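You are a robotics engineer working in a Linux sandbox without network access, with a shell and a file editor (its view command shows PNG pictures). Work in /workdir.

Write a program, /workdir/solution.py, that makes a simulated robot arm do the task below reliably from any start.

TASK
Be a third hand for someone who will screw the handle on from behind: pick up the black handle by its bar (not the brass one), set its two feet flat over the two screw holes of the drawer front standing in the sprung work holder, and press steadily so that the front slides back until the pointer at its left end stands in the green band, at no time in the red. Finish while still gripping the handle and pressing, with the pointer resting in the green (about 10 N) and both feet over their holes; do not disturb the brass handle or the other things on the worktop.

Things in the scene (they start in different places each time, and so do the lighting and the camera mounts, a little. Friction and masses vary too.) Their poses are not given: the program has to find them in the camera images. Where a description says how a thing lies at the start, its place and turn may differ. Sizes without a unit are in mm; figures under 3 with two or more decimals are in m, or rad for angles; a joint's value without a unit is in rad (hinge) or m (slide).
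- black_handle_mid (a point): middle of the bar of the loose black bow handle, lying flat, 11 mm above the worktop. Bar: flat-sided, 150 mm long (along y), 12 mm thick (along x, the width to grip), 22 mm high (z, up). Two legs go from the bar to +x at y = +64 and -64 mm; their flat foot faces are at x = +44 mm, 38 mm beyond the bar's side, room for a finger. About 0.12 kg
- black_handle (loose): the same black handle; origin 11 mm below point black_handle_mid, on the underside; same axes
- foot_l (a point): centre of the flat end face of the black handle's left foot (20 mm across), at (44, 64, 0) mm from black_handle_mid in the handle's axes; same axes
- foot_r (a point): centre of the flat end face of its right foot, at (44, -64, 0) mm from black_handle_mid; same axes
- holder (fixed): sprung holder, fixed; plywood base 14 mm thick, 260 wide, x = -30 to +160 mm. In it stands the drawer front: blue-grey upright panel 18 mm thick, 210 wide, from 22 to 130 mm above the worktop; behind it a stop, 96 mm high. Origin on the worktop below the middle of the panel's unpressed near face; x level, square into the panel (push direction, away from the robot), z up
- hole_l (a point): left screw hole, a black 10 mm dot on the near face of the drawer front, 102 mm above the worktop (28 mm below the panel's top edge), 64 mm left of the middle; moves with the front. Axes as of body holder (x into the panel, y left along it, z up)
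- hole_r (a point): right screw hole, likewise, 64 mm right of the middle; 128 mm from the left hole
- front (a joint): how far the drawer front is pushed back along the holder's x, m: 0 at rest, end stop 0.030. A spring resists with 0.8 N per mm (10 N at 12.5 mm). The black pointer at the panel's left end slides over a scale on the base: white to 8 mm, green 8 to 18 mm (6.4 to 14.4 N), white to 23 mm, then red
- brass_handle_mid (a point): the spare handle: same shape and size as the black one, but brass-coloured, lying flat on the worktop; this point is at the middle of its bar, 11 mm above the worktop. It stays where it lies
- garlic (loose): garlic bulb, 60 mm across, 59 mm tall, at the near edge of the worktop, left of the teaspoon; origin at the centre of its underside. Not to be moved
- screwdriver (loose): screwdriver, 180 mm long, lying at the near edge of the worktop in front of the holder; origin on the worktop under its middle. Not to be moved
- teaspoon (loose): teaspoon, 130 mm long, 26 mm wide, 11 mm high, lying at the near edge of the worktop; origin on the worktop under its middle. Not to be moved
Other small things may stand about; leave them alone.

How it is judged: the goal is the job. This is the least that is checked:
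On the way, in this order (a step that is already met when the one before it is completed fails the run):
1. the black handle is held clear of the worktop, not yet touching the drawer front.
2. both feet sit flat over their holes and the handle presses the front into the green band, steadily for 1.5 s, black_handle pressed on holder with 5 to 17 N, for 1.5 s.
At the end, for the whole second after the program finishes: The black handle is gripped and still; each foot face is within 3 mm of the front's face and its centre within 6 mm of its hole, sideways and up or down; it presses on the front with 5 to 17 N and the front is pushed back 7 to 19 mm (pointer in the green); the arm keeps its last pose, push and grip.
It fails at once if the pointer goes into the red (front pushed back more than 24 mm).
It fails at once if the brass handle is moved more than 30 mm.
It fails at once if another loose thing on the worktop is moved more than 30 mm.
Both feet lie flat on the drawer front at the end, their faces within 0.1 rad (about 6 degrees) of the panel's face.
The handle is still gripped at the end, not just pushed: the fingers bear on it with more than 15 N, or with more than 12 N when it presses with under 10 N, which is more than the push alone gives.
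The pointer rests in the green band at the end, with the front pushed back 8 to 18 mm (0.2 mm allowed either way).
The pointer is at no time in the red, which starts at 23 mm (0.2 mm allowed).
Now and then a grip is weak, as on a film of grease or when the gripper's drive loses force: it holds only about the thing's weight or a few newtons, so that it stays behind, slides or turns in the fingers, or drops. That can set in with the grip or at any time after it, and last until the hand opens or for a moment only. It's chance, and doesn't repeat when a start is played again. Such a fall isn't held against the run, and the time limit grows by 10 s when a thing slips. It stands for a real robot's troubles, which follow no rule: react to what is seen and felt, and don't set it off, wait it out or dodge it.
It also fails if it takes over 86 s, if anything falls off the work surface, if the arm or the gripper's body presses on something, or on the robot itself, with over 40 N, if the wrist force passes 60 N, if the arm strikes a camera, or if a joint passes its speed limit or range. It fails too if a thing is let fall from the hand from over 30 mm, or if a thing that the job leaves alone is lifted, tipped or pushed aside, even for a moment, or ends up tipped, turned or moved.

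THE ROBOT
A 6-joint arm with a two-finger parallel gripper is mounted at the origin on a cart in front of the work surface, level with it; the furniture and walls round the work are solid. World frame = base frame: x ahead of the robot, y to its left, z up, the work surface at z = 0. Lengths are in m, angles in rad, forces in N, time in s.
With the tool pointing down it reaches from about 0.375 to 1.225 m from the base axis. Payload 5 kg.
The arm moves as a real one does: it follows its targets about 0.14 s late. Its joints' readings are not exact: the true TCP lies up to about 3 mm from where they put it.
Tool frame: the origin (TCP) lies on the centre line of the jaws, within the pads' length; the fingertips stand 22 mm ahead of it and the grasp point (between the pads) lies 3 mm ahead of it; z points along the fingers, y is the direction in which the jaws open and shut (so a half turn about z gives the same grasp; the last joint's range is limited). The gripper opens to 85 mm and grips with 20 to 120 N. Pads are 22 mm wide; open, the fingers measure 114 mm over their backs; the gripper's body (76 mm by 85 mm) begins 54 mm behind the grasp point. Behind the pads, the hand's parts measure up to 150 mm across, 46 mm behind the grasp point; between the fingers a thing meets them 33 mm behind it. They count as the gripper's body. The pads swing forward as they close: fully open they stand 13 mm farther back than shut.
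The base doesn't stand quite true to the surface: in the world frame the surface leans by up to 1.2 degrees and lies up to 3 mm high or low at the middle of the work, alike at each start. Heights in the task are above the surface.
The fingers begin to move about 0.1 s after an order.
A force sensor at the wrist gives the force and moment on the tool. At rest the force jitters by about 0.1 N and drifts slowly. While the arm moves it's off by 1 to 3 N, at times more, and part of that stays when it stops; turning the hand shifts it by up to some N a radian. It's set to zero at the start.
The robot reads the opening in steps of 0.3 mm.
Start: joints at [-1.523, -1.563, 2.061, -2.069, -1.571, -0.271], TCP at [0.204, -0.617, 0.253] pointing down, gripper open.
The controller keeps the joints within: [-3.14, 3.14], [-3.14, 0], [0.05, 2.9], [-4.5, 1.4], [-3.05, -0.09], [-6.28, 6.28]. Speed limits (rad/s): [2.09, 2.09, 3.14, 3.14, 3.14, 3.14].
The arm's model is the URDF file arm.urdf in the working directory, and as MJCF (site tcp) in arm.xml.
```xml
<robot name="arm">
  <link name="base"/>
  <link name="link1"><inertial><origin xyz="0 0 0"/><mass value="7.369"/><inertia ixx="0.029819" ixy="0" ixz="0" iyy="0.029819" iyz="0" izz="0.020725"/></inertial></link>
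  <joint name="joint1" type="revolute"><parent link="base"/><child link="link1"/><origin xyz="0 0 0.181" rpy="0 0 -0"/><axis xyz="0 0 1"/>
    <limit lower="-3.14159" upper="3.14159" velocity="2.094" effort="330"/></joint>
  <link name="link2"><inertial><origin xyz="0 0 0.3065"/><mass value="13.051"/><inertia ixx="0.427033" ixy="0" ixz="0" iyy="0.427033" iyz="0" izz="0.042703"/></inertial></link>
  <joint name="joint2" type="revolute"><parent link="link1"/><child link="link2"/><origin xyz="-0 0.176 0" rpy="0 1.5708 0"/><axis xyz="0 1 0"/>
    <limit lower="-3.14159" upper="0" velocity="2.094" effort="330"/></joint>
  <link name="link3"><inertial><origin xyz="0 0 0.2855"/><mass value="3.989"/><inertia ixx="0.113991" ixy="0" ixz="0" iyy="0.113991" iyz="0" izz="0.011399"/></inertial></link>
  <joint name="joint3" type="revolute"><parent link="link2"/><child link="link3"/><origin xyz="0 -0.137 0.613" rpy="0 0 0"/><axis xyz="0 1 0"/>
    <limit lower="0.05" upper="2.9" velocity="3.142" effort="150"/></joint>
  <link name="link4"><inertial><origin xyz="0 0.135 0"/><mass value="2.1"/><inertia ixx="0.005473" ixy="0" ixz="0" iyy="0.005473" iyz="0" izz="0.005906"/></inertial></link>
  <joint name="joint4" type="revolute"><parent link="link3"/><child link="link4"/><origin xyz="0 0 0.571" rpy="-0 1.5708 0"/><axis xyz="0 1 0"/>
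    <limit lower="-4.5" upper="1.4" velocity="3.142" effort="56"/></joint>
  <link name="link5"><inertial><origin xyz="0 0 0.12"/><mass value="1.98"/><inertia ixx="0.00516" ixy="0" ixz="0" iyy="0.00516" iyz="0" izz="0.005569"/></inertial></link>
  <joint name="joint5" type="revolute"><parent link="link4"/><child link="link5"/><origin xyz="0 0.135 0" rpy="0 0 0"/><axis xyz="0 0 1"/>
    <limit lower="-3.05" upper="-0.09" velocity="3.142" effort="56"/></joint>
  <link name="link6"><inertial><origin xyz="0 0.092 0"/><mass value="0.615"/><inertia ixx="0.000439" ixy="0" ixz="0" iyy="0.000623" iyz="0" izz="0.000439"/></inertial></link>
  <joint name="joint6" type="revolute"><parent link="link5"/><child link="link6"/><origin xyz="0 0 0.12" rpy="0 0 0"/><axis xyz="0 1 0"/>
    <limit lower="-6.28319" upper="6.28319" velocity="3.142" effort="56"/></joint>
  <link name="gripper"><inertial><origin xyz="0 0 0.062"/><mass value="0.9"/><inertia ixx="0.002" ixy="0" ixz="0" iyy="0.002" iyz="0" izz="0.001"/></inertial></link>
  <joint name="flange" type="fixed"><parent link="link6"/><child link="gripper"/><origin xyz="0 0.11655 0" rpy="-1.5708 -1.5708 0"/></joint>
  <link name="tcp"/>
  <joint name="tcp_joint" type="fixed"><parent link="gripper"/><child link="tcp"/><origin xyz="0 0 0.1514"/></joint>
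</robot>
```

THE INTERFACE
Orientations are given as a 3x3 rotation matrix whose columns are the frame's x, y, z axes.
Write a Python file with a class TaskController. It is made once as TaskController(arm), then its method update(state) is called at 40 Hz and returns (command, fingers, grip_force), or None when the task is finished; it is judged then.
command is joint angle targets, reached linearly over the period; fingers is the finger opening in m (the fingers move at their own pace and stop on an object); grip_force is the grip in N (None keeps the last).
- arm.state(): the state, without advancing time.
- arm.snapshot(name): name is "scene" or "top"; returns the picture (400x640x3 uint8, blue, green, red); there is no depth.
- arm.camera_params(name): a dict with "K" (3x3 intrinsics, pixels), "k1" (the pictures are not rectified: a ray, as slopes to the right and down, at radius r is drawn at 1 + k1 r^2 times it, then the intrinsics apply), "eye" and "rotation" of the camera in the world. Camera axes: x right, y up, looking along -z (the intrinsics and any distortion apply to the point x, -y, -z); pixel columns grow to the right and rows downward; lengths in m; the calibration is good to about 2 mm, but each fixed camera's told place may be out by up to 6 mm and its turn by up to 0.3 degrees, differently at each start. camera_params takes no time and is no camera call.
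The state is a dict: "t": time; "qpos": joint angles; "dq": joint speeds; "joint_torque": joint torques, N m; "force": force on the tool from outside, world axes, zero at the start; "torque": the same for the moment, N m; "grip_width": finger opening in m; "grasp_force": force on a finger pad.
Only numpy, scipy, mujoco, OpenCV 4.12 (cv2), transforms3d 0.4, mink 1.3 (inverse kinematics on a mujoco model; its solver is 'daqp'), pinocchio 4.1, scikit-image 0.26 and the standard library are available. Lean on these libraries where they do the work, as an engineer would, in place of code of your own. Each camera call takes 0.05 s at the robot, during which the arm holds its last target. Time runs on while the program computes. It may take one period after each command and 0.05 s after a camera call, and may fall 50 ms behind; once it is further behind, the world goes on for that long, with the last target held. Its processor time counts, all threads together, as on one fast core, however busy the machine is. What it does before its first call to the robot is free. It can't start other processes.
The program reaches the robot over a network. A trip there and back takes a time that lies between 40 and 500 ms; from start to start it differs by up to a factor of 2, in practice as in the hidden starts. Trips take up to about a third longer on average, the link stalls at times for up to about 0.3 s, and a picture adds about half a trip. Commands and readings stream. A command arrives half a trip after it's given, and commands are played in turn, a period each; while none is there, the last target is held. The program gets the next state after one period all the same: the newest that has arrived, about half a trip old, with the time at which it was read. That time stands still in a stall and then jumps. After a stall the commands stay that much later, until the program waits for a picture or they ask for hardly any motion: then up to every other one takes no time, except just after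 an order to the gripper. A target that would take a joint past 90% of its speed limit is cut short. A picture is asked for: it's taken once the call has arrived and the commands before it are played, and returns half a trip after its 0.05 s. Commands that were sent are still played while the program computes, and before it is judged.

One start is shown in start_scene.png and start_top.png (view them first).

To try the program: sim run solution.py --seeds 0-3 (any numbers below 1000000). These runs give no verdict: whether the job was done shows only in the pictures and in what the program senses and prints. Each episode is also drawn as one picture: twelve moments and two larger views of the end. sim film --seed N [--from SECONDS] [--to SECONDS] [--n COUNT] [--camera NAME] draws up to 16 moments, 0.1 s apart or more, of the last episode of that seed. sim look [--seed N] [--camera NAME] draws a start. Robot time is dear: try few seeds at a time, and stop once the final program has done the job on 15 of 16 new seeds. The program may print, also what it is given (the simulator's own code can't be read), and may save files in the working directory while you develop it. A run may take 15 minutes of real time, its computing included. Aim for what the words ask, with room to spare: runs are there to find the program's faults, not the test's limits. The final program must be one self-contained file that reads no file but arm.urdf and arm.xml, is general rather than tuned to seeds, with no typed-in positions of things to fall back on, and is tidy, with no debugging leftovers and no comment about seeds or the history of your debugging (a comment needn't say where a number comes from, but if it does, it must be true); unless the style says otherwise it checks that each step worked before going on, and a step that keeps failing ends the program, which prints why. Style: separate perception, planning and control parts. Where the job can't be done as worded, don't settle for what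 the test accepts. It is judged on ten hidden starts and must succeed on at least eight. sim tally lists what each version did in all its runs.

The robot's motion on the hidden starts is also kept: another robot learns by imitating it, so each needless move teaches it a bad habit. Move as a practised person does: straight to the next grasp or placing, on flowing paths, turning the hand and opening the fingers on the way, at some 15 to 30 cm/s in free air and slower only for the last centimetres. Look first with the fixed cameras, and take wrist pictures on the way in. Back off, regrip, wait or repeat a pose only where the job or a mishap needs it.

View /workdir/start_scene.png

View /workdir/start_top.png

```bash
cd /workdir; ls -la; cat arm.xml; sim --help; nproc; python -V
```

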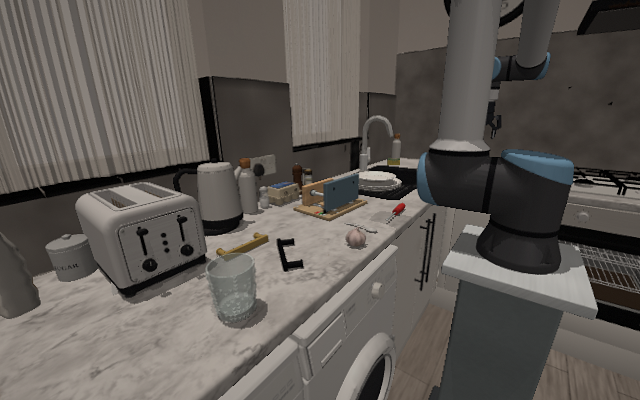

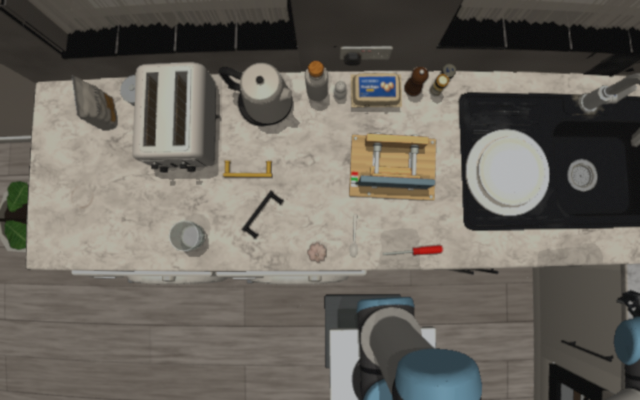

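```text
total 620
drwxr-xr-x  3 agent agent   4096 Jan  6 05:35 .
drwxr-xr-x 23 root  root    4096 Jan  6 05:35 ..
-rw-r--r--  1 agent agent   2861 Jan  1  1970 arm.urdf
-rw-r--r--  1 agent agent   1916 Jan  1  1970 arm.xml
drwxr-xr-x  2 agent agent   4096 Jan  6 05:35 pics
-rw-r--r--  1 agent agent 334299 Jan  1  1970 start_scene.png
-rw-r--r--  1 agent agent 277744 Jan  1  1970 start_top.png
<mujoco model="arm">
  <compiler angle="radian" eulerseq="XYZ"/>
  <worldbody>
    <body name="link1" pos="0 0 0.181" euler="0 0 -0">
      <joint name="joint1" axis="0 0 1" range="-3.14159 3.14159" armature="7.38"/>
      <inertial pos="0 0 0" mass="7.369" fullinertia="0.029819 0.029819 0.020725 0 0 0"/>
      <body name="link2" pos="-0 0.176 0" euler="0 1.5708 0">
        <joint name="joint2" axis="0 1 0" range="-3.14159 0" armature="7.38"/>
        <inertial pos="0 0 0.3065" mass="13.051" fullinertia="0.427033 0.427033 0.042703 0 0 0"/>
        <body name="link3" pos="0 -0.137 0.613" euler="0 0 0">
          <joint name="joint3" axis="0 1 0" range="0.05 2.9" armature="2.77"/>
          <inertial pos="0 0 0.2855" mass="3.989" fullinertia="0.113991 0.113991 0.011399 0 0 0"/>
          <body name="link4" pos="0 0 0.571" euler="-0 1.5708 0">
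            <joint name="joint4" axis="0 1 0" range="-4.5 1.4" armature="0.847"/>
            <inertial pos="0 0.135 0" mass="2.1" fullinertia="0.005473 0.005473 0.005906 0 0 0"/>
            <body name="link5" pos="0 0.135 0" euler="0 0 0">
              <joint name="joint5" axis="0 0 1" range="-3.05 -0.09" armature="0.839"/>
              <inertial pos="0 0 0.12" mass="1.98" fullinertia="0.00516 0.00516 0.005569 0 0 0"/>
              <body name="link6" pos="0 0 0.12" euler="0 0 0">
                <joint name="joint6" axis="0 1 0" range="-6.28319 6.28319" armature="0.833"/>
                <inertial pos="0 0.092 0" mass="0.615" fullinertia="0.000439 0.000623 0.000439 0 0 0"/>
                <body name="gripper" pos="0 0.11655 0" euler="-1.5708 -1.5708 0">
                  <inertial pos="0 0 0.062" mass="0.9" diaginertia="0.002 0.002 0.001"/>
                  <site name="tcp" pos="0 0 0.1514"/>
                </body>
              </body>
            </body>
          </body>
        </body>
      </body>
    </body>
  </worldbody>
</mujoco>usage: sim [-h] {run,look,film,tally} ...

positional arguments:
  {run,look,film,tally}

options:
  -h, --help            show this help message and exit
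4
Python 3.13.15
```

```bash
cd /workdir; sim run --help; sim look --help; sim film --help; ls pics
cat > probe.py <<'E'
import numpy as np, cv2, pickle, time, os
class TaskController:
    def __init__(s, arm):
        s.arm=arm
        d={}
        for n in ("scene","top"):
            d[n]=arm.camera_params(n); d[n+"_img"]=arm.snapshot(n); d[n+"_img2"]=arm.snapshot(n)
            print(n,d[n])
        d['state']=arm.state(); print(d['state'])
        os.makedirs('data',exist_ok=True)
        pickle.dump(d,open('data/%d.pkl'%time.time_ns(),'wb'))
    def update(s,st): return None
E
sim run probe.py --seeds 0-1; ls data pics
```

```text
usage: sim run [-h] [--seeds SEEDS] [--film] program

positional arguments:
  program

options:
  -h, --help     show this help message and exit
  --seeds SEEDS
  --film
usage: sim look [-h] [--seed SEED] [--camera CAMERA]

options:
  -h, --help       show this help message and exit
  --seed SEED
  --camera CAMERA
usage: sim film [-h] [--seed SEED] [--from START] [--to STOP] [--n N]
                [--camera CAMERA]

options:
  -h, --help       show this help message and exit
  --seed SEED
  --from START
  --to STOP
  --n N
  --camera CAMERA
seed 0: ran (3.78 s)
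  peaks (forces smoothed over 0.04 s; joint_speed as a share of its limit): {'wrist_N': 0.03, 'joint_speed': 0.0}
  printed:
    scene {'K': array([[265.40896432,   0.        , 319.78425547],
           [  0.        , 265.40896432, 199.68026438],
           [  0.        ,   0.        ,   1.        ]]), 'k1': -0.035341648681834675, 'eye': array([0.04609312, 0.79332757, 0.35446799]), 'rotation': array([[-0.81673867,  0.1654289 , -0.55278497],
           [-0.57627438, -0.2821486 ,  0.76700718],
           [-0.02908235,  0.94500024,  0.32577411]])}
    top {'K': array([[490.99830116,   0.        , 318.39941365],
           [  0.        , 490.99830116, 197.15430984],
           [  0.        ,   0.        ,   1.        ]]), 'k1': -0.14148327362926952, 'eye': array([0.42404246, 0.17153598, 1.45734284]), 'rotation': array([[ 0.00266445,  0.99641588, -0.0845476 ],
           [-0.99995446,  0.00187996, -0.00935699],
           [-0.00916451,  0.08456868,  0.99637551]])}
    {'t': 2.25, 'qpos': array([-1.52300087, -1.56329921,  2.06120125, -2.06879627, -1.57079877,
           -0.27100114]), 'dq': array([ 0.00043361, -0.00010554,  0.00080944,  0.0006639 , -0.00025803,
           -0.00038546]), 'joint_torque': array([-2.71345385e-01, -4.16071927e+01, -4.16662710e+01, -4.13074803e+00,
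           -1.35468776e-02, -3.91077200e-03]), 'force': array([-0.02259818,  0.09094346, -0.11544674]), 'torque': array([0.00061925, 0.00037685, 0.0045635 ]), 'grasp_force': 0.0, 'grip_width': 0.08544900000000001}
seed 1: ran (3.33 s)
  peaks (forces smoothed over 0.04 s; joint_speed as a share of its limit): {'wrist_N': 0.03, 'joint_speed': 0.0}
  printed:
    scene {'K': array([[265.40896432,   0.        , 319.78425547],
           [  0.        , 265.40896432, 199.68026438],
           [  0.        ,   0.        ,   1.        ]]), 'k1': -0.035341648681834675, 'eye': array([0.06227144, 0.81168281, 0.35729262]), 'rotation': array([[-0.79123471,  0.19681015, -0.57897617],
           [-0.61143964, -0.26924503,  0.74407572],
           [-0.0094448 ,  0.94274752,  0.33337354]])}
    top {'K': array([[490.99830116,   0.        , 318.39941365],
           [  0.        , 490.99830116, 197.15430984],
           [  0.        ,   0.        ,   1.        ]]), 'k1': -0.14148327362926952, 'eye': array([0.42380677, 0.16089432, 1.45274475]), 'rotation': array([[-0.01928491,  0.99794712, -0.06107084],
           [-0.99979693, -0.01960581, -0.00465963],
           [-0.00584741,  0.06096858,  0.99812256]])}
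    {'t': 1.875, 'qpos': array([-1.52300183, -1.56329768,  2.06120392, -2.06879952, -1.57079429,
           -0.27099597]), 'dq': array([-0.00039861, -0.00106055, -0.00088701,  0.0009367 ,  0.00047223,
            0.0006684 ]), 'joint_torque': array([-2.76145577e-01, -4.16057974e+01, -4.16706101e+01, -4.13757203e+00,
           -1.90799172e-03, -2.78867406e-03]), 'force': array([ 0.13585579, -0.00296112, -0.04718506]), 'torque': array([-0.00834675,  0.00011637, -0.00763946]), 'grasp_force': 0.0, 'grip_width': 0.08544900000000001}
2 run
data:
1799213763317865183.pkl
1799213763622024030.pkl

pics:
```

```bash
cd /workdir; sed -i 's/; d\[n+"_img2"\]=arm.snapshot(n)//; /print(n,d/d; s/; print(d\[.state.\])//' probe.py; sim run probe.py --seeds 2-11 | grep seed; sim look --seed 0; ls pics data
cat > view.py <<'E'
import pickle,glob,cv2,numpy as np
D=[pickle.load(open(f,'rb')) for f in sorted(glob.glob('data/*.pkl'))]
cv2.imwrite('v_top.png',np.vstack([np.hstack([d['top_img'] for d in D[i:i+3]]) for i in range(0,12,3)]))
cv2.imwrite('v_scene.png',np.vstack([np.hstack([d['scene_img'] for d in D[i:i+3]]) for i in range(0,12,3)]))
E
python view.py
```

View /workdir/v_top.png

View /workdir/v_scene.png

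```text
seed 2: ran (2.55 s)
seed 3: ran (2.46 s)
seed 4: ran (2.73 s)
seed 5: ran (2.69 s)
seed 6: ran (2.17 s)
seed 7: ran (2.87 s)
seed 8: ran (2.61 s)
seed 9: ran (2.11 s)
seed 10: ran (2.75 s)
seed 11: ran (2.36 s)
picture: /workdir/pics/look_1.png
data:
1799213763317865183.pkl
1799213763622024030.pkl
1799213778821125262.pkl
1799213779107026296.pkl
1799213779769022540.pkl
1799213779901048034.pkl
1799213784034324970.pkl
1799213784489478776.pkl
1799213785482924517.pkl
1799213785892207669.pkl
1799213788626953425.pkl
1799213788690952411.pkl

pics:
look_1.png
```

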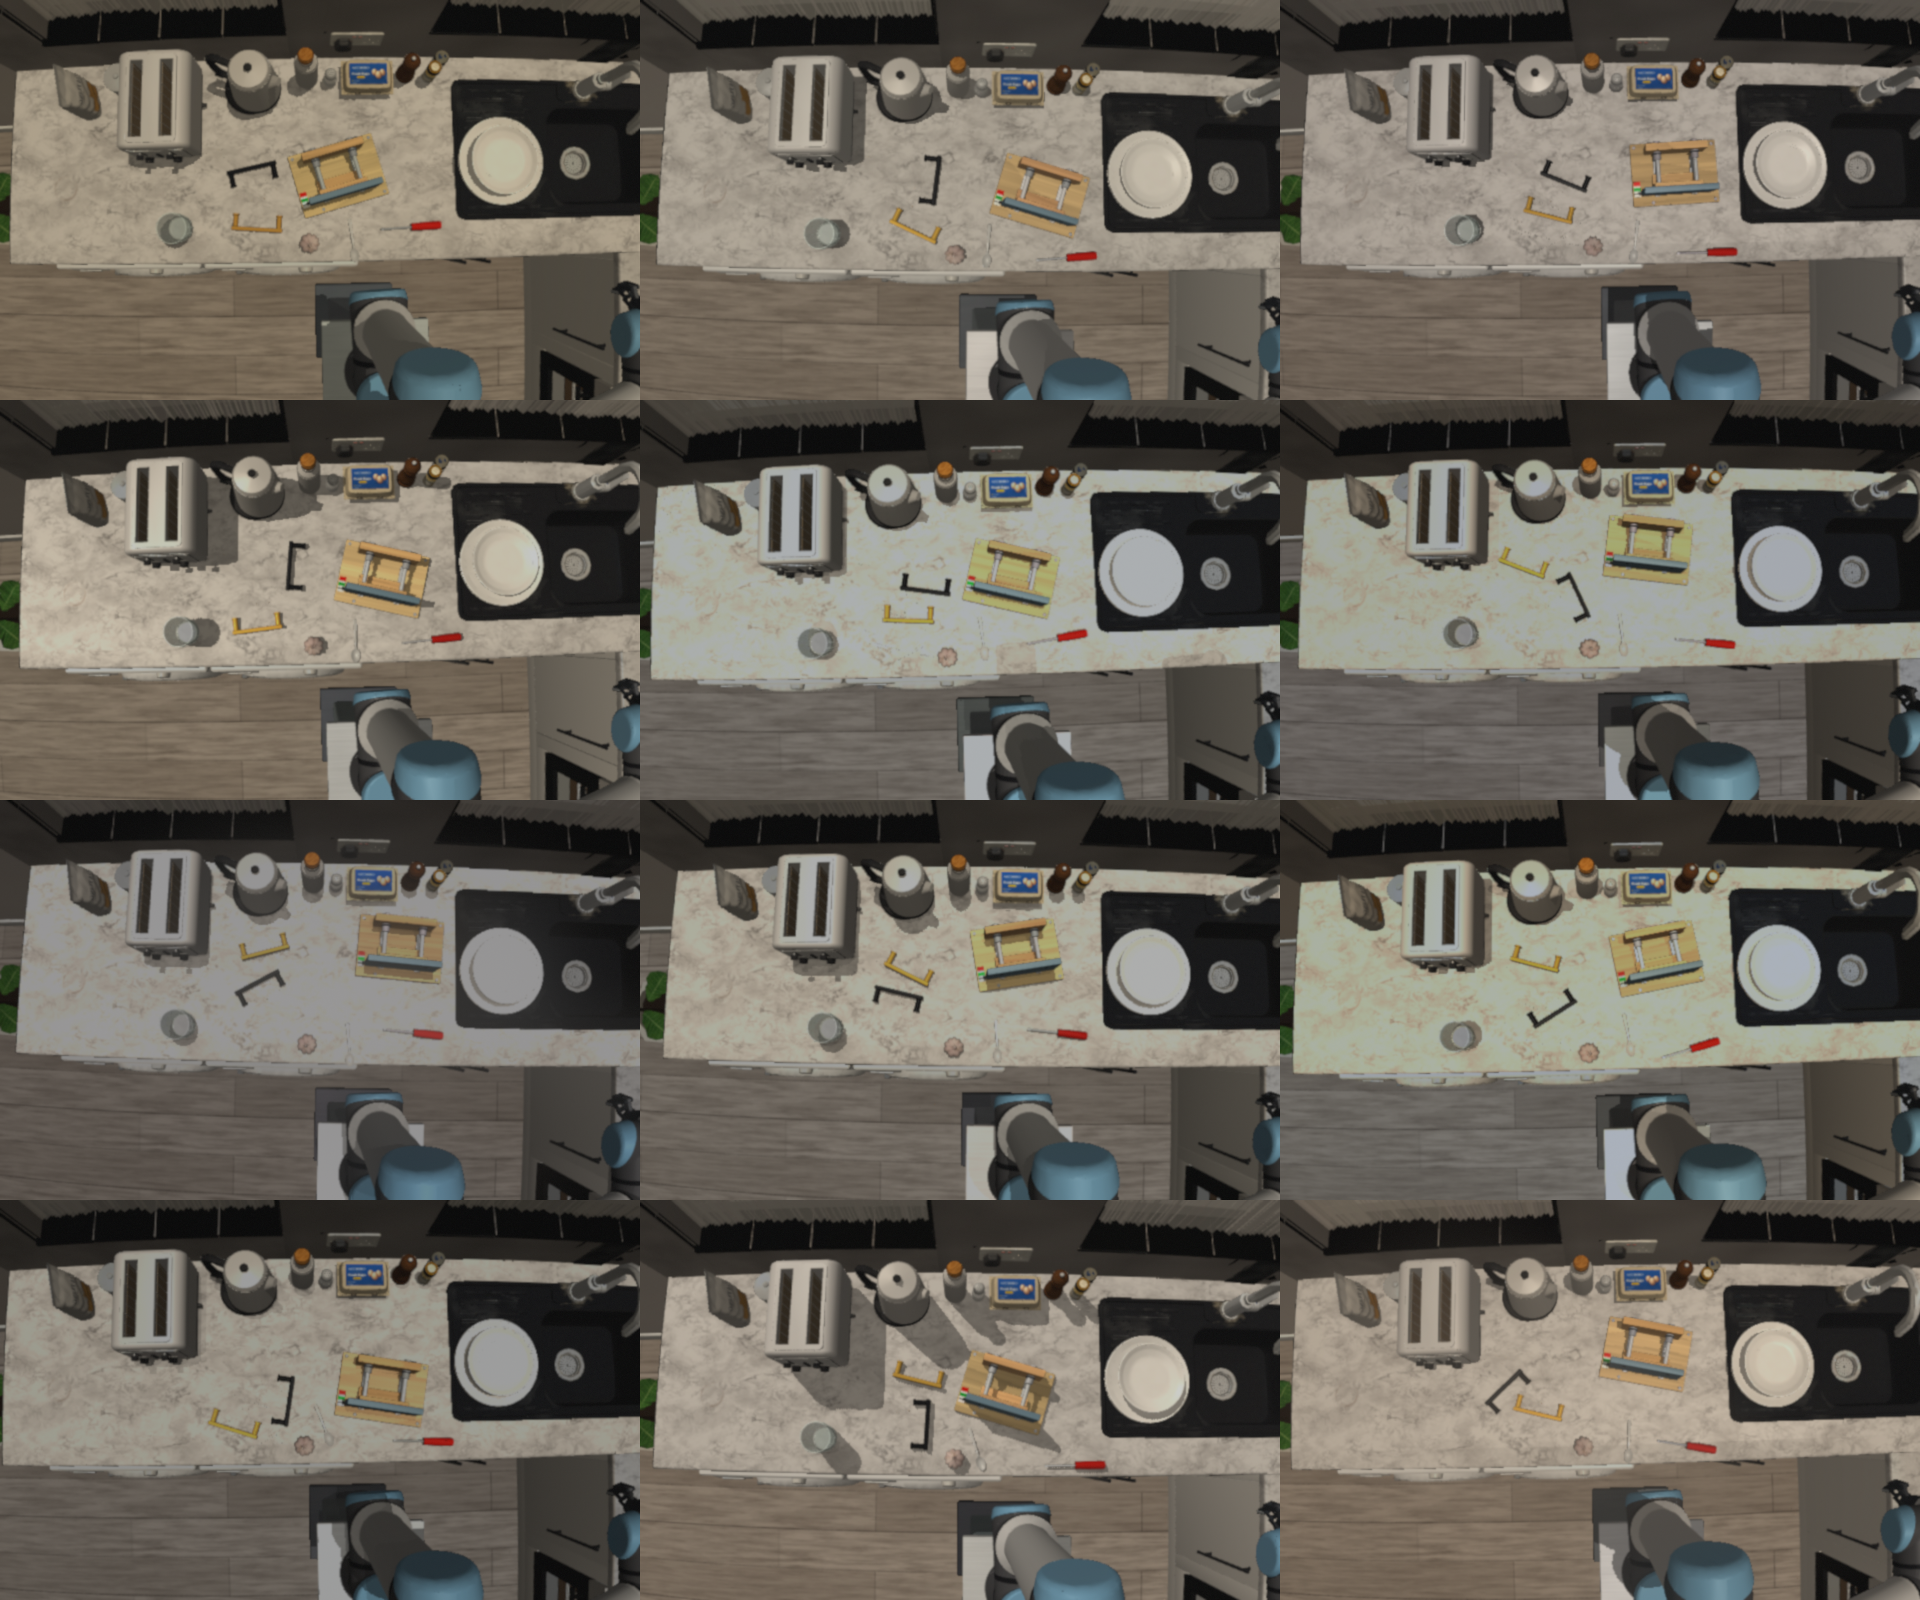

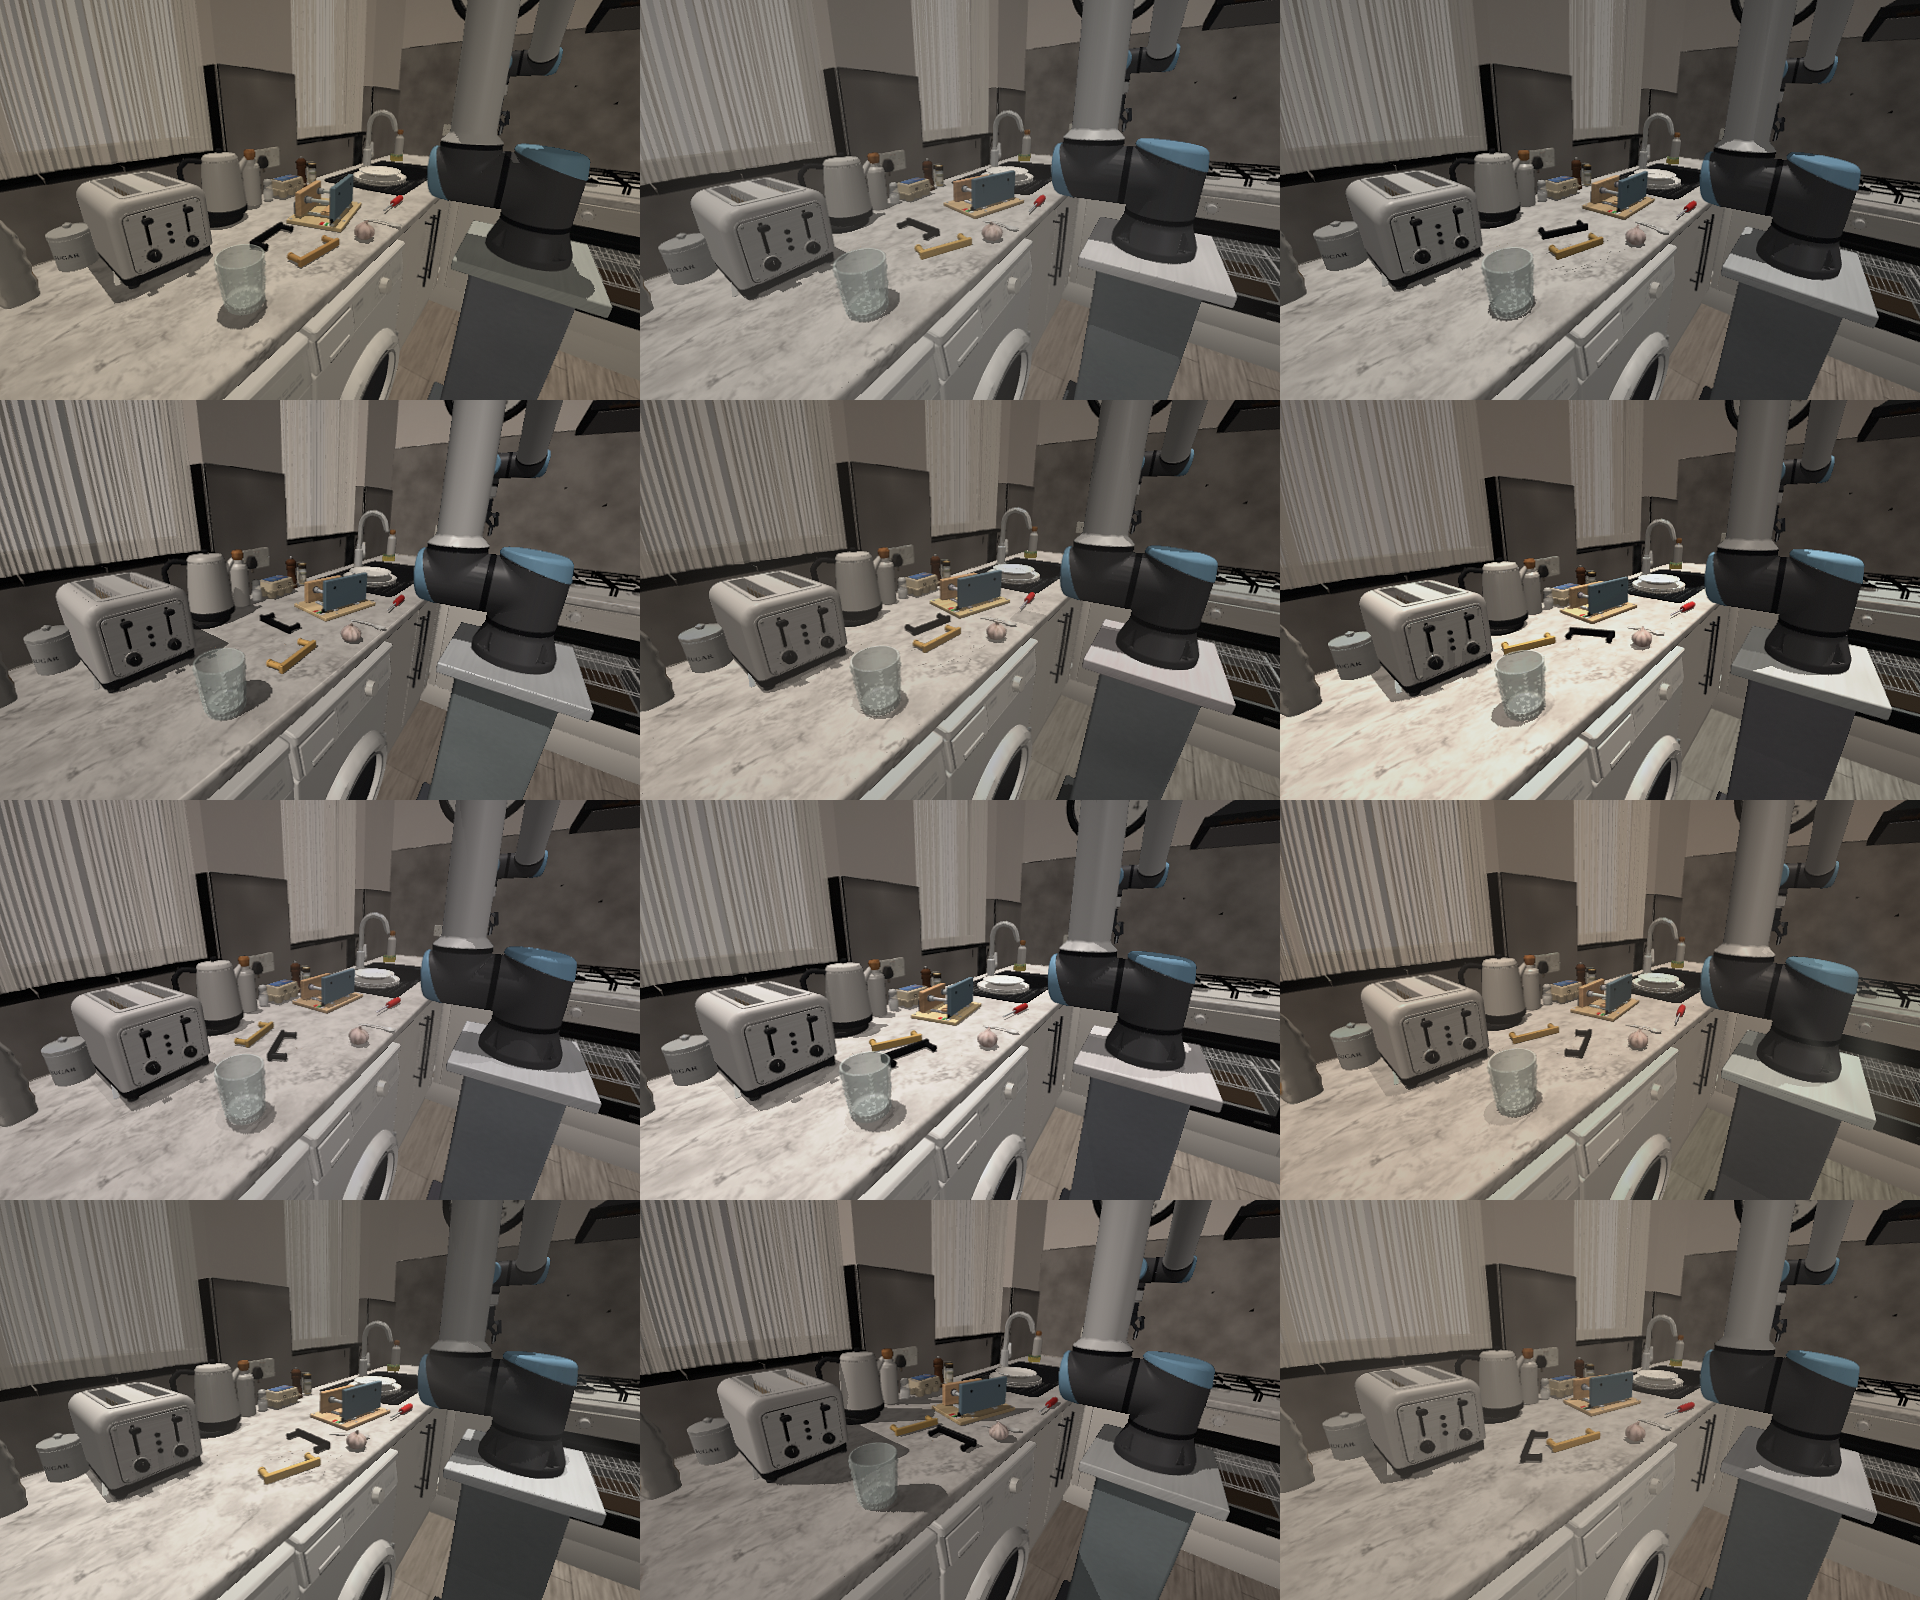

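```bash
cd /workdir; cat > view2.py <<'E'
import pickle,glob,cv2,numpy as np
D=[pickle.load(open(f,'rb')) for f in sorted(glob.glob('data/*.pkl'))]
z=lambda im,s:cv2.resize(im,None,fx=s,fy=s,interpolation=cv2.INTER_NEAREST)
cv2.imwrite('v_top.png',np.vstack([z(D[i]['top_img'][120:240,215:455],7) for i in (0,3)]))
cv2.imwrite('v_scene.png',np.vstack([z(D[i]['scene_img'][160:260,240:400],10) for i in (0,3)]))
for d in D: print(d['top']['eye'].round(3),d['scene']['eye'].round(3),d['state']['t'])
E
python view2.py
```

View /workdir/v_top.png

View /workdir/v_scene.png

View /workdir/pics/look_1.png

```text
[0.424 0.161 1.453] [0.062 0.812 0.357] 1.875
[0.424 0.172 1.457] [0.046 0.793 0.354] 2.25
[0.425 0.153 1.476] [0.051 0.805 0.367] 0.95
[0.41  0.153 1.482] [0.041 0.793 0.363] 1.0583
[0.426 0.159 1.449] [0.058 0.815 0.379] 1.2083
[0.4   0.159 1.479] [0.053 0.821 0.356] 1.1917
[0.408 0.14  1.48 ] [0.064 0.821 0.38 ] 0.7417
[0.398 0.154 1.477] [0.043 0.825 0.355] 0.6833
[0.399 0.166 1.471] [0.031 0.813 0.375] 1.1333
[0.425 0.17  1.45 ] [0.032 0.8   0.352] 1.275
[0.401 0.158 1.451] [0.033 0.817 0.376] 0.9083
[0.413 0.155 1.483] [0.033 0.814 0.354] 1.2417
```

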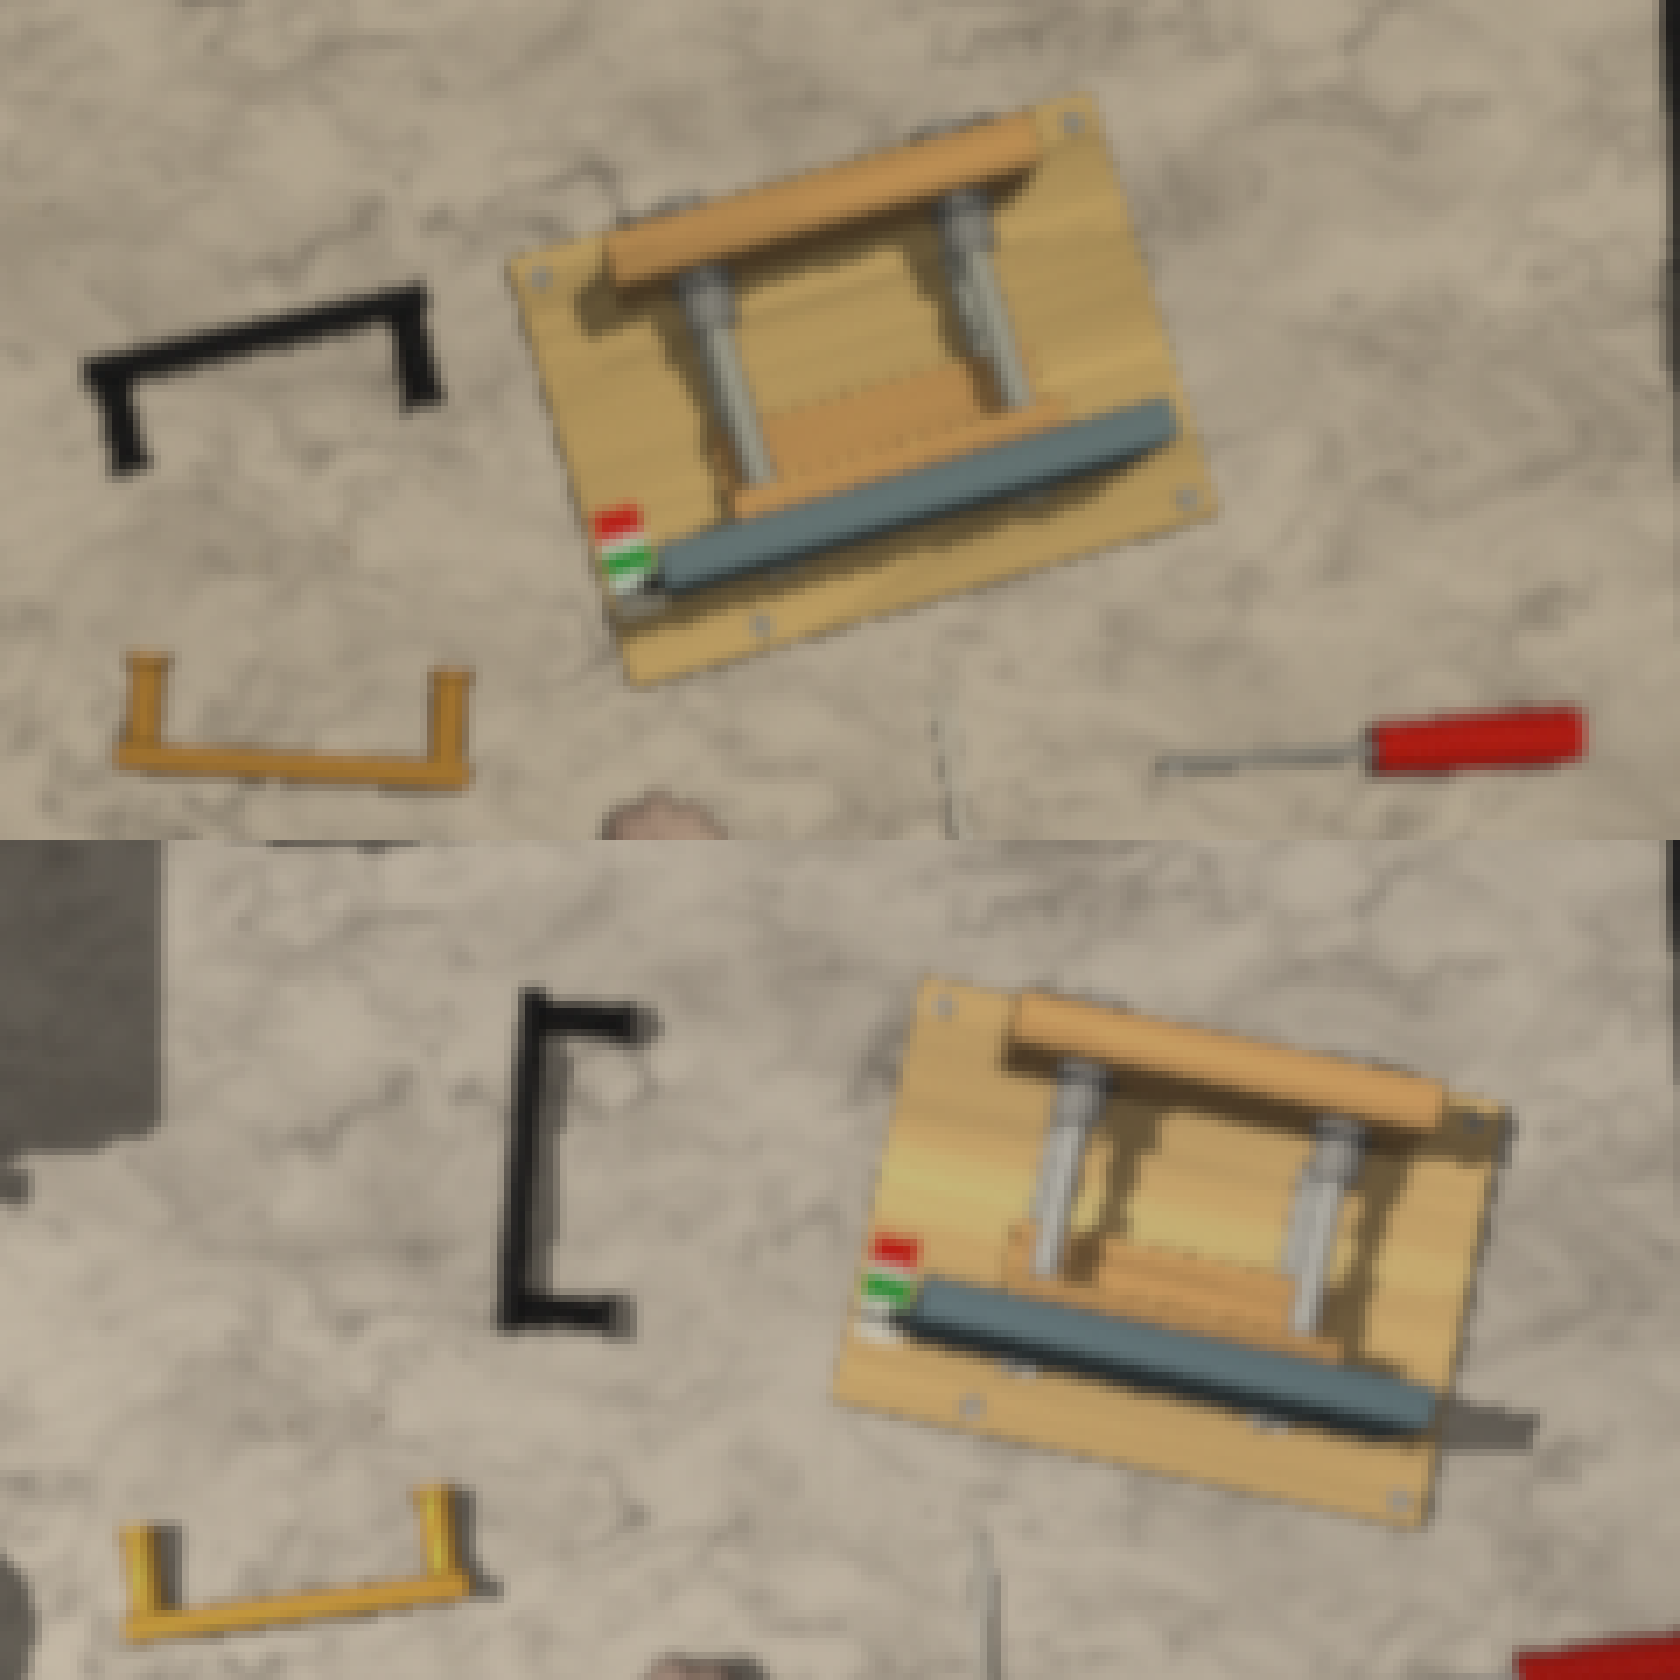

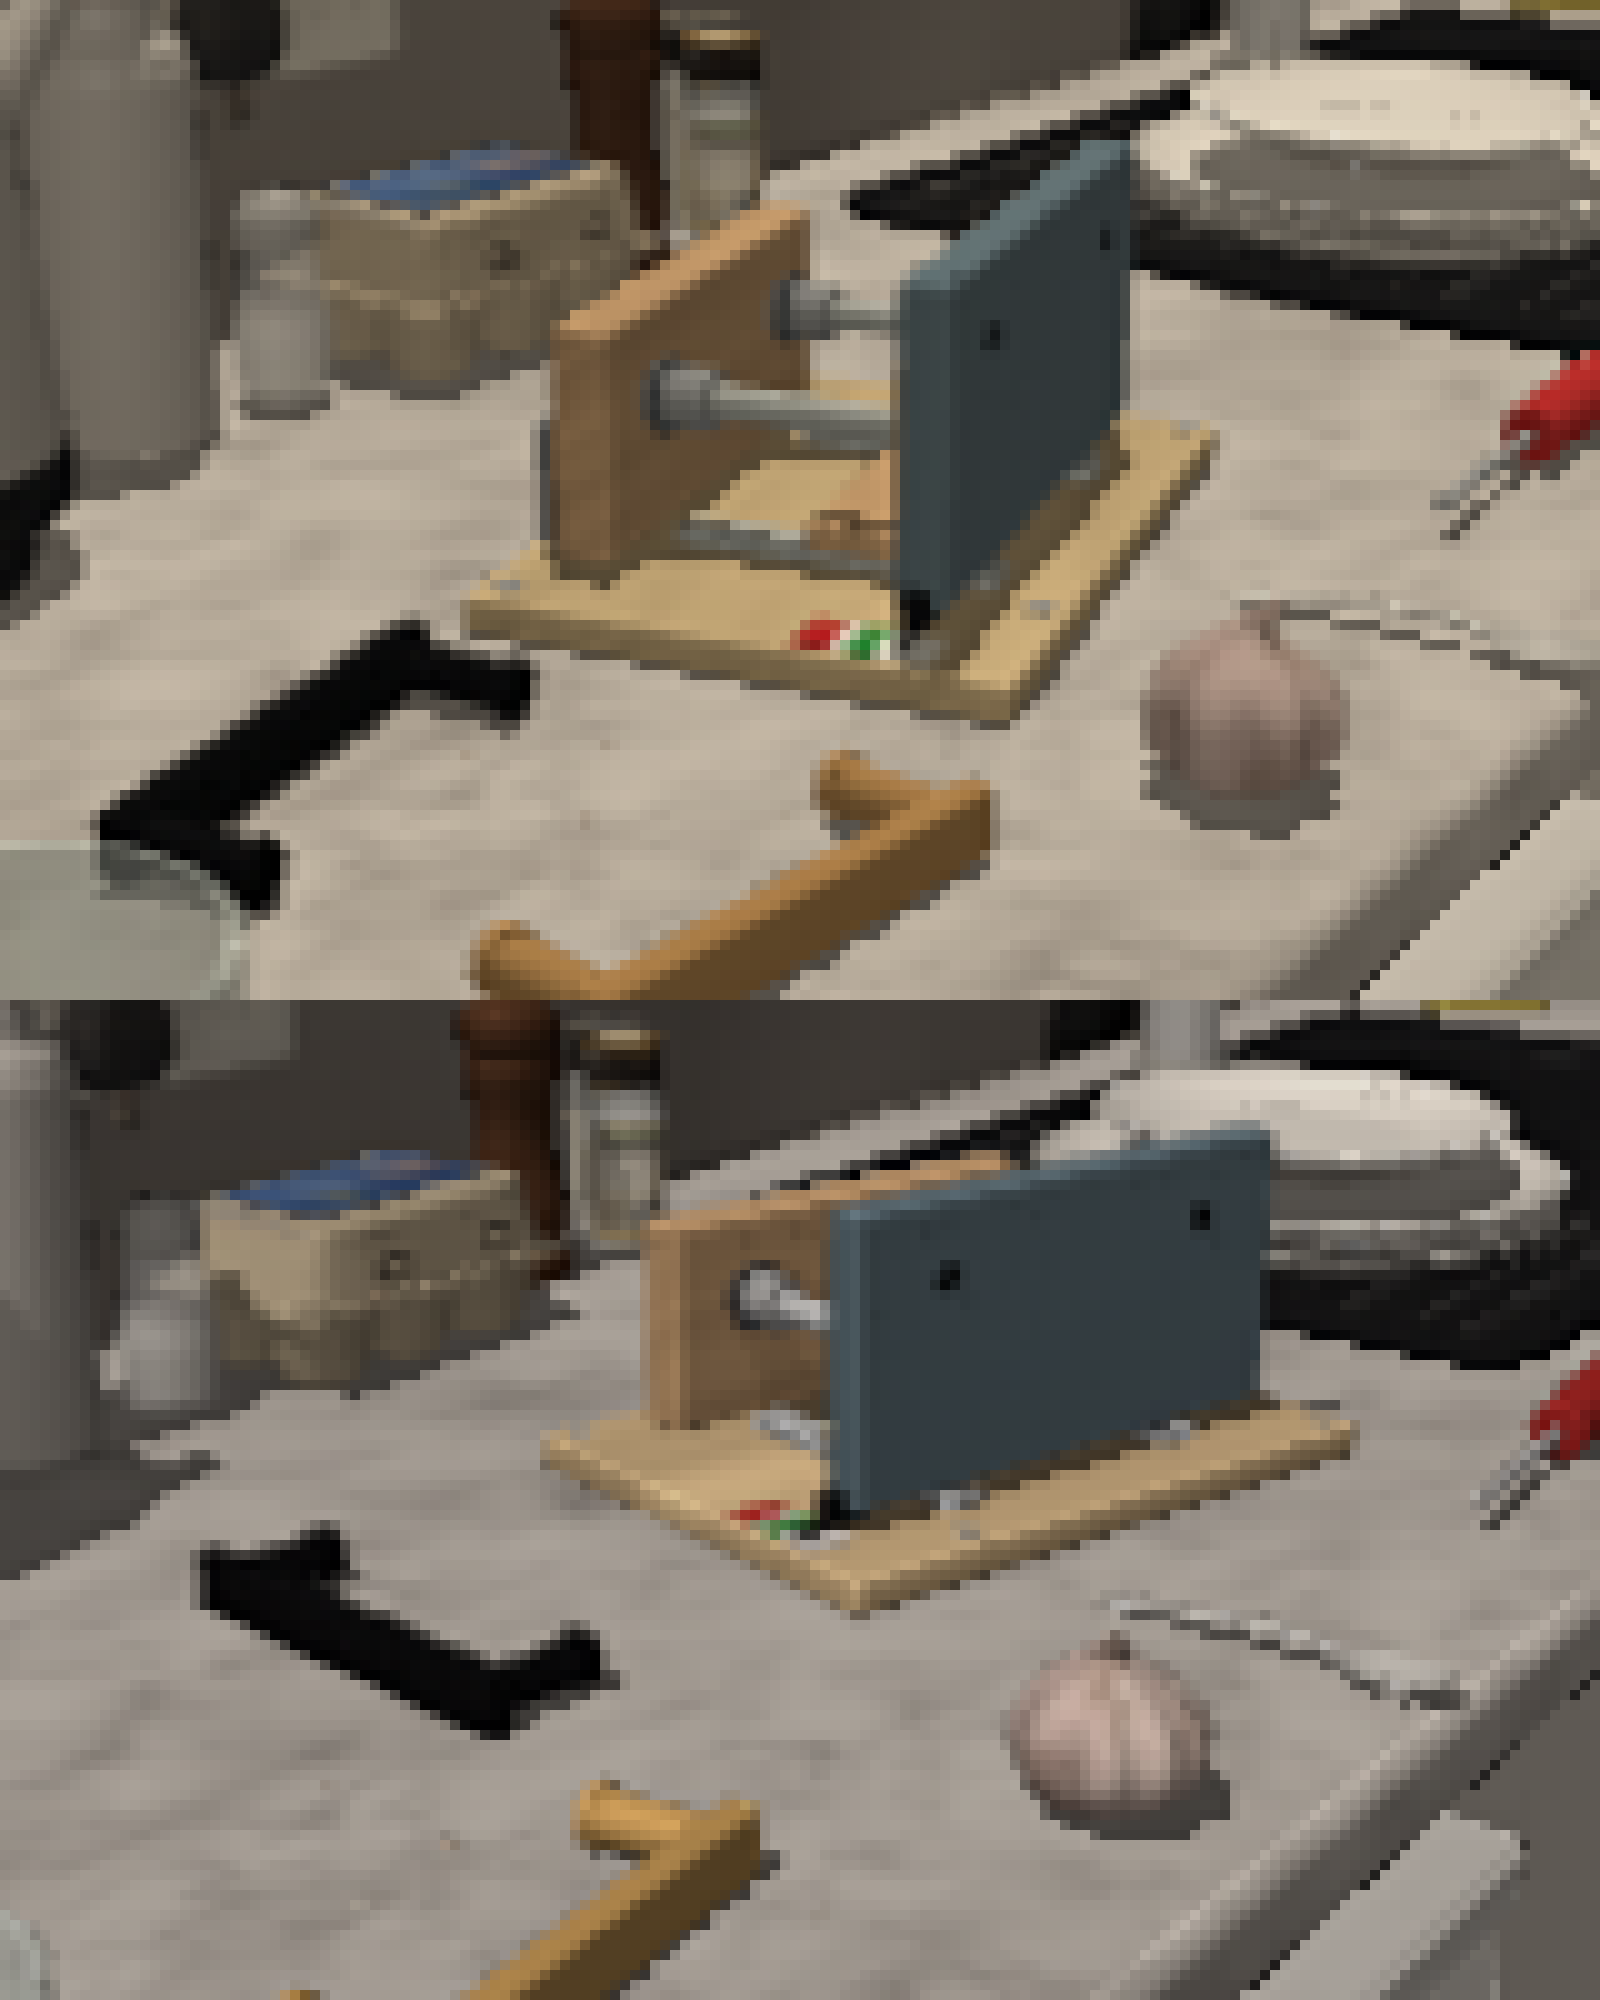

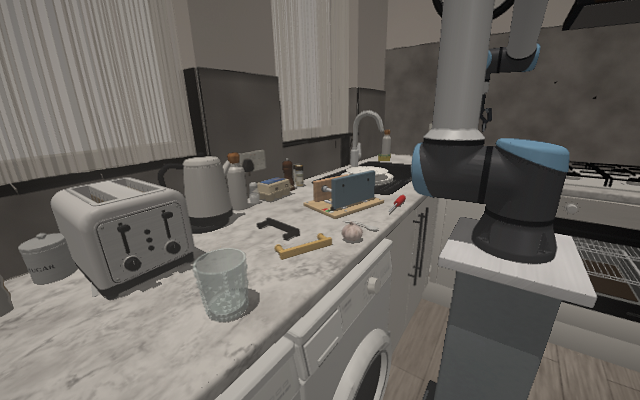

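```bash
cd /workdir; cat > perc0.py <<'E'
import numpy as np, cv2, time
from scipy.spatial.transform import Rotation as Rot
def pose(p=(0,0,0),r=(0,0,0)):
    T=np.eye(4); T[:3,:3]=Rot.from_rotvec(r).as_matrix(); T[:3,3]=p; return T
def apply(T,P): return np.asarray(P)@T[:3,:3].T+T[:3,3]
class Camera:
    def __init__(s,p): s.K,s.k1=p['K'],p['k1']; s.eye=p['eye']; s.R=p['rotation']
    def project(s,P):
        c=(P-s.eye)@s.R; xy=c[...,:2]/c[...,2:]*[-1,1]
        return xy*(1+s.k1*(xy**2).sum(-1,keepdims=True))*np.diag(s.K)[:2]+s.K[:2,2]
def rect(cam,img,T,xs,ys):
    X,Y=np.meshgrid(xs,ys,indexing='ij'); P=apply(T,np.stack([X,Y,0*X],-1))
    uv=cam.project(P).astype(np.float32); return cv2.remap(img,uv,None,cv2.INTER_CUBIC)
E
cat > view3.py <<'E'
from perc0 import *
import pickle,glob
D=[pickle.load(open(f,'rb')) for f in sorted(glob.glob('data/*.pkl'))]
cell=.003
xs=np.arange(.36,.96,cell); ys=np.arange(-.3,.62,cell)
def search(F,rects,half,yaws):
    g=np.arange(-half,half+1)*cell
    best=(-9,)
    for a in yaws:
        X,Y=np.meshgrid(g,g,indexing='ij'); u=X*np.cos(a)+Y*np.sin(a); v=-X*np.sin(a)+Y*np.cos(a)
        d=np.min([np.maximum(abs(u-cx)-hx,abs(v-cy)-hy) for cx,cy,hx,hy in rects],0)
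        i=(d<0); o=(d>.002)&(d<.012)
        k=(i/i.sum()-o/o.sum()).astype(np.float32)
        S=cv2.filter2D(F,-1,k); j=np.unravel_index(S.argmax(),S.shape)
        best=max(best,(S[j],xs[j[0]],ys[j[1]],a))
    return best
rows=[];rows2=[]
for d in D:
    c=Camera(d['top']); im=d['top_img']; t=time.time()
    A=np.log(rect(c,im,pose((0,0,.011)),xs,ys).astype(np.float32)+10)
    h=search(-A[...,2],[(0,0,.006,.075),(.022,.064,.022,.008),(.022,-.064,.022,.008)],34,np.radians(np.arange(0,360,6)))
    B=np.log(rect(c,im,pose((0,0,.13)),xs,ys).astype(np.float32)+10)
    p=search(B[...,0]-B[...,2],[(.009,0,.009,.105)],42,np.radians(np.arange(-45,46,3)))
    print(np.round(h,3),np.round(p,3),time.time()-t)
    T=pose((h[1],h[2],.011),(0,0,h[3]))
    rows.append(rect(c,im,T,np.arange(.07,-.03,-.0004),np.arange(.1,-.1,-.0004)))
cv2.imwrite('v.png',np.vstack([np.hstack(rows[i:i+3]) for i in range(0,12,3)]))
E
python view3.py
```

View /workdir/v.png

```text
[1.168 0.603 0.366 3.351] [0.607 0.51  0.099 0.262] 0.23337912559509277
[1.049 0.597 0.252 1.466] [ 0.547  0.492 -0.024 -0.314] 0.2191028594970703
[0.912 0.576 0.279 5.864] [ 0.565  0.528 -0.042  0.052] 0.21958684921264648
[1.062 0.63  0.258 4.608] [ 0.573  0.519  0.006 -0.262] 0.2148122787475586
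[1.004 0.573 0.261 6.074] [ 0.49   0.54   0.033 -0.262] 0.21658754348754883
[0.938 0.546 0.231 1.99 ] [0.437 0.819 0.03  0.   ] 0.21868371963500977
[0.704 0.567 0.348 3.665] [0.37  0.864 0.063 0.   ] 0.2233903408050537
[1.019 0.552 0.369 2.932] [0.464 0.828 0.066 0.   ] 0.22124600410461426
[0.962 0.495 0.294 0.524] [0.439 0.861 0.012 0.   ] 0.2178959846496582
[0.96  0.513 0.234 1.466] [ 0.583  0.477 -0.03  -0.157] 0.2180933952331543
[1.1   0.468 0.267 1.571] [ 0.568  0.501  0.06  -0.262] 0.2188713550567627
[0.749 0.57  0.438 3.875] [0.445 0.861 0.015 0.   ] 0.214918851852417
```

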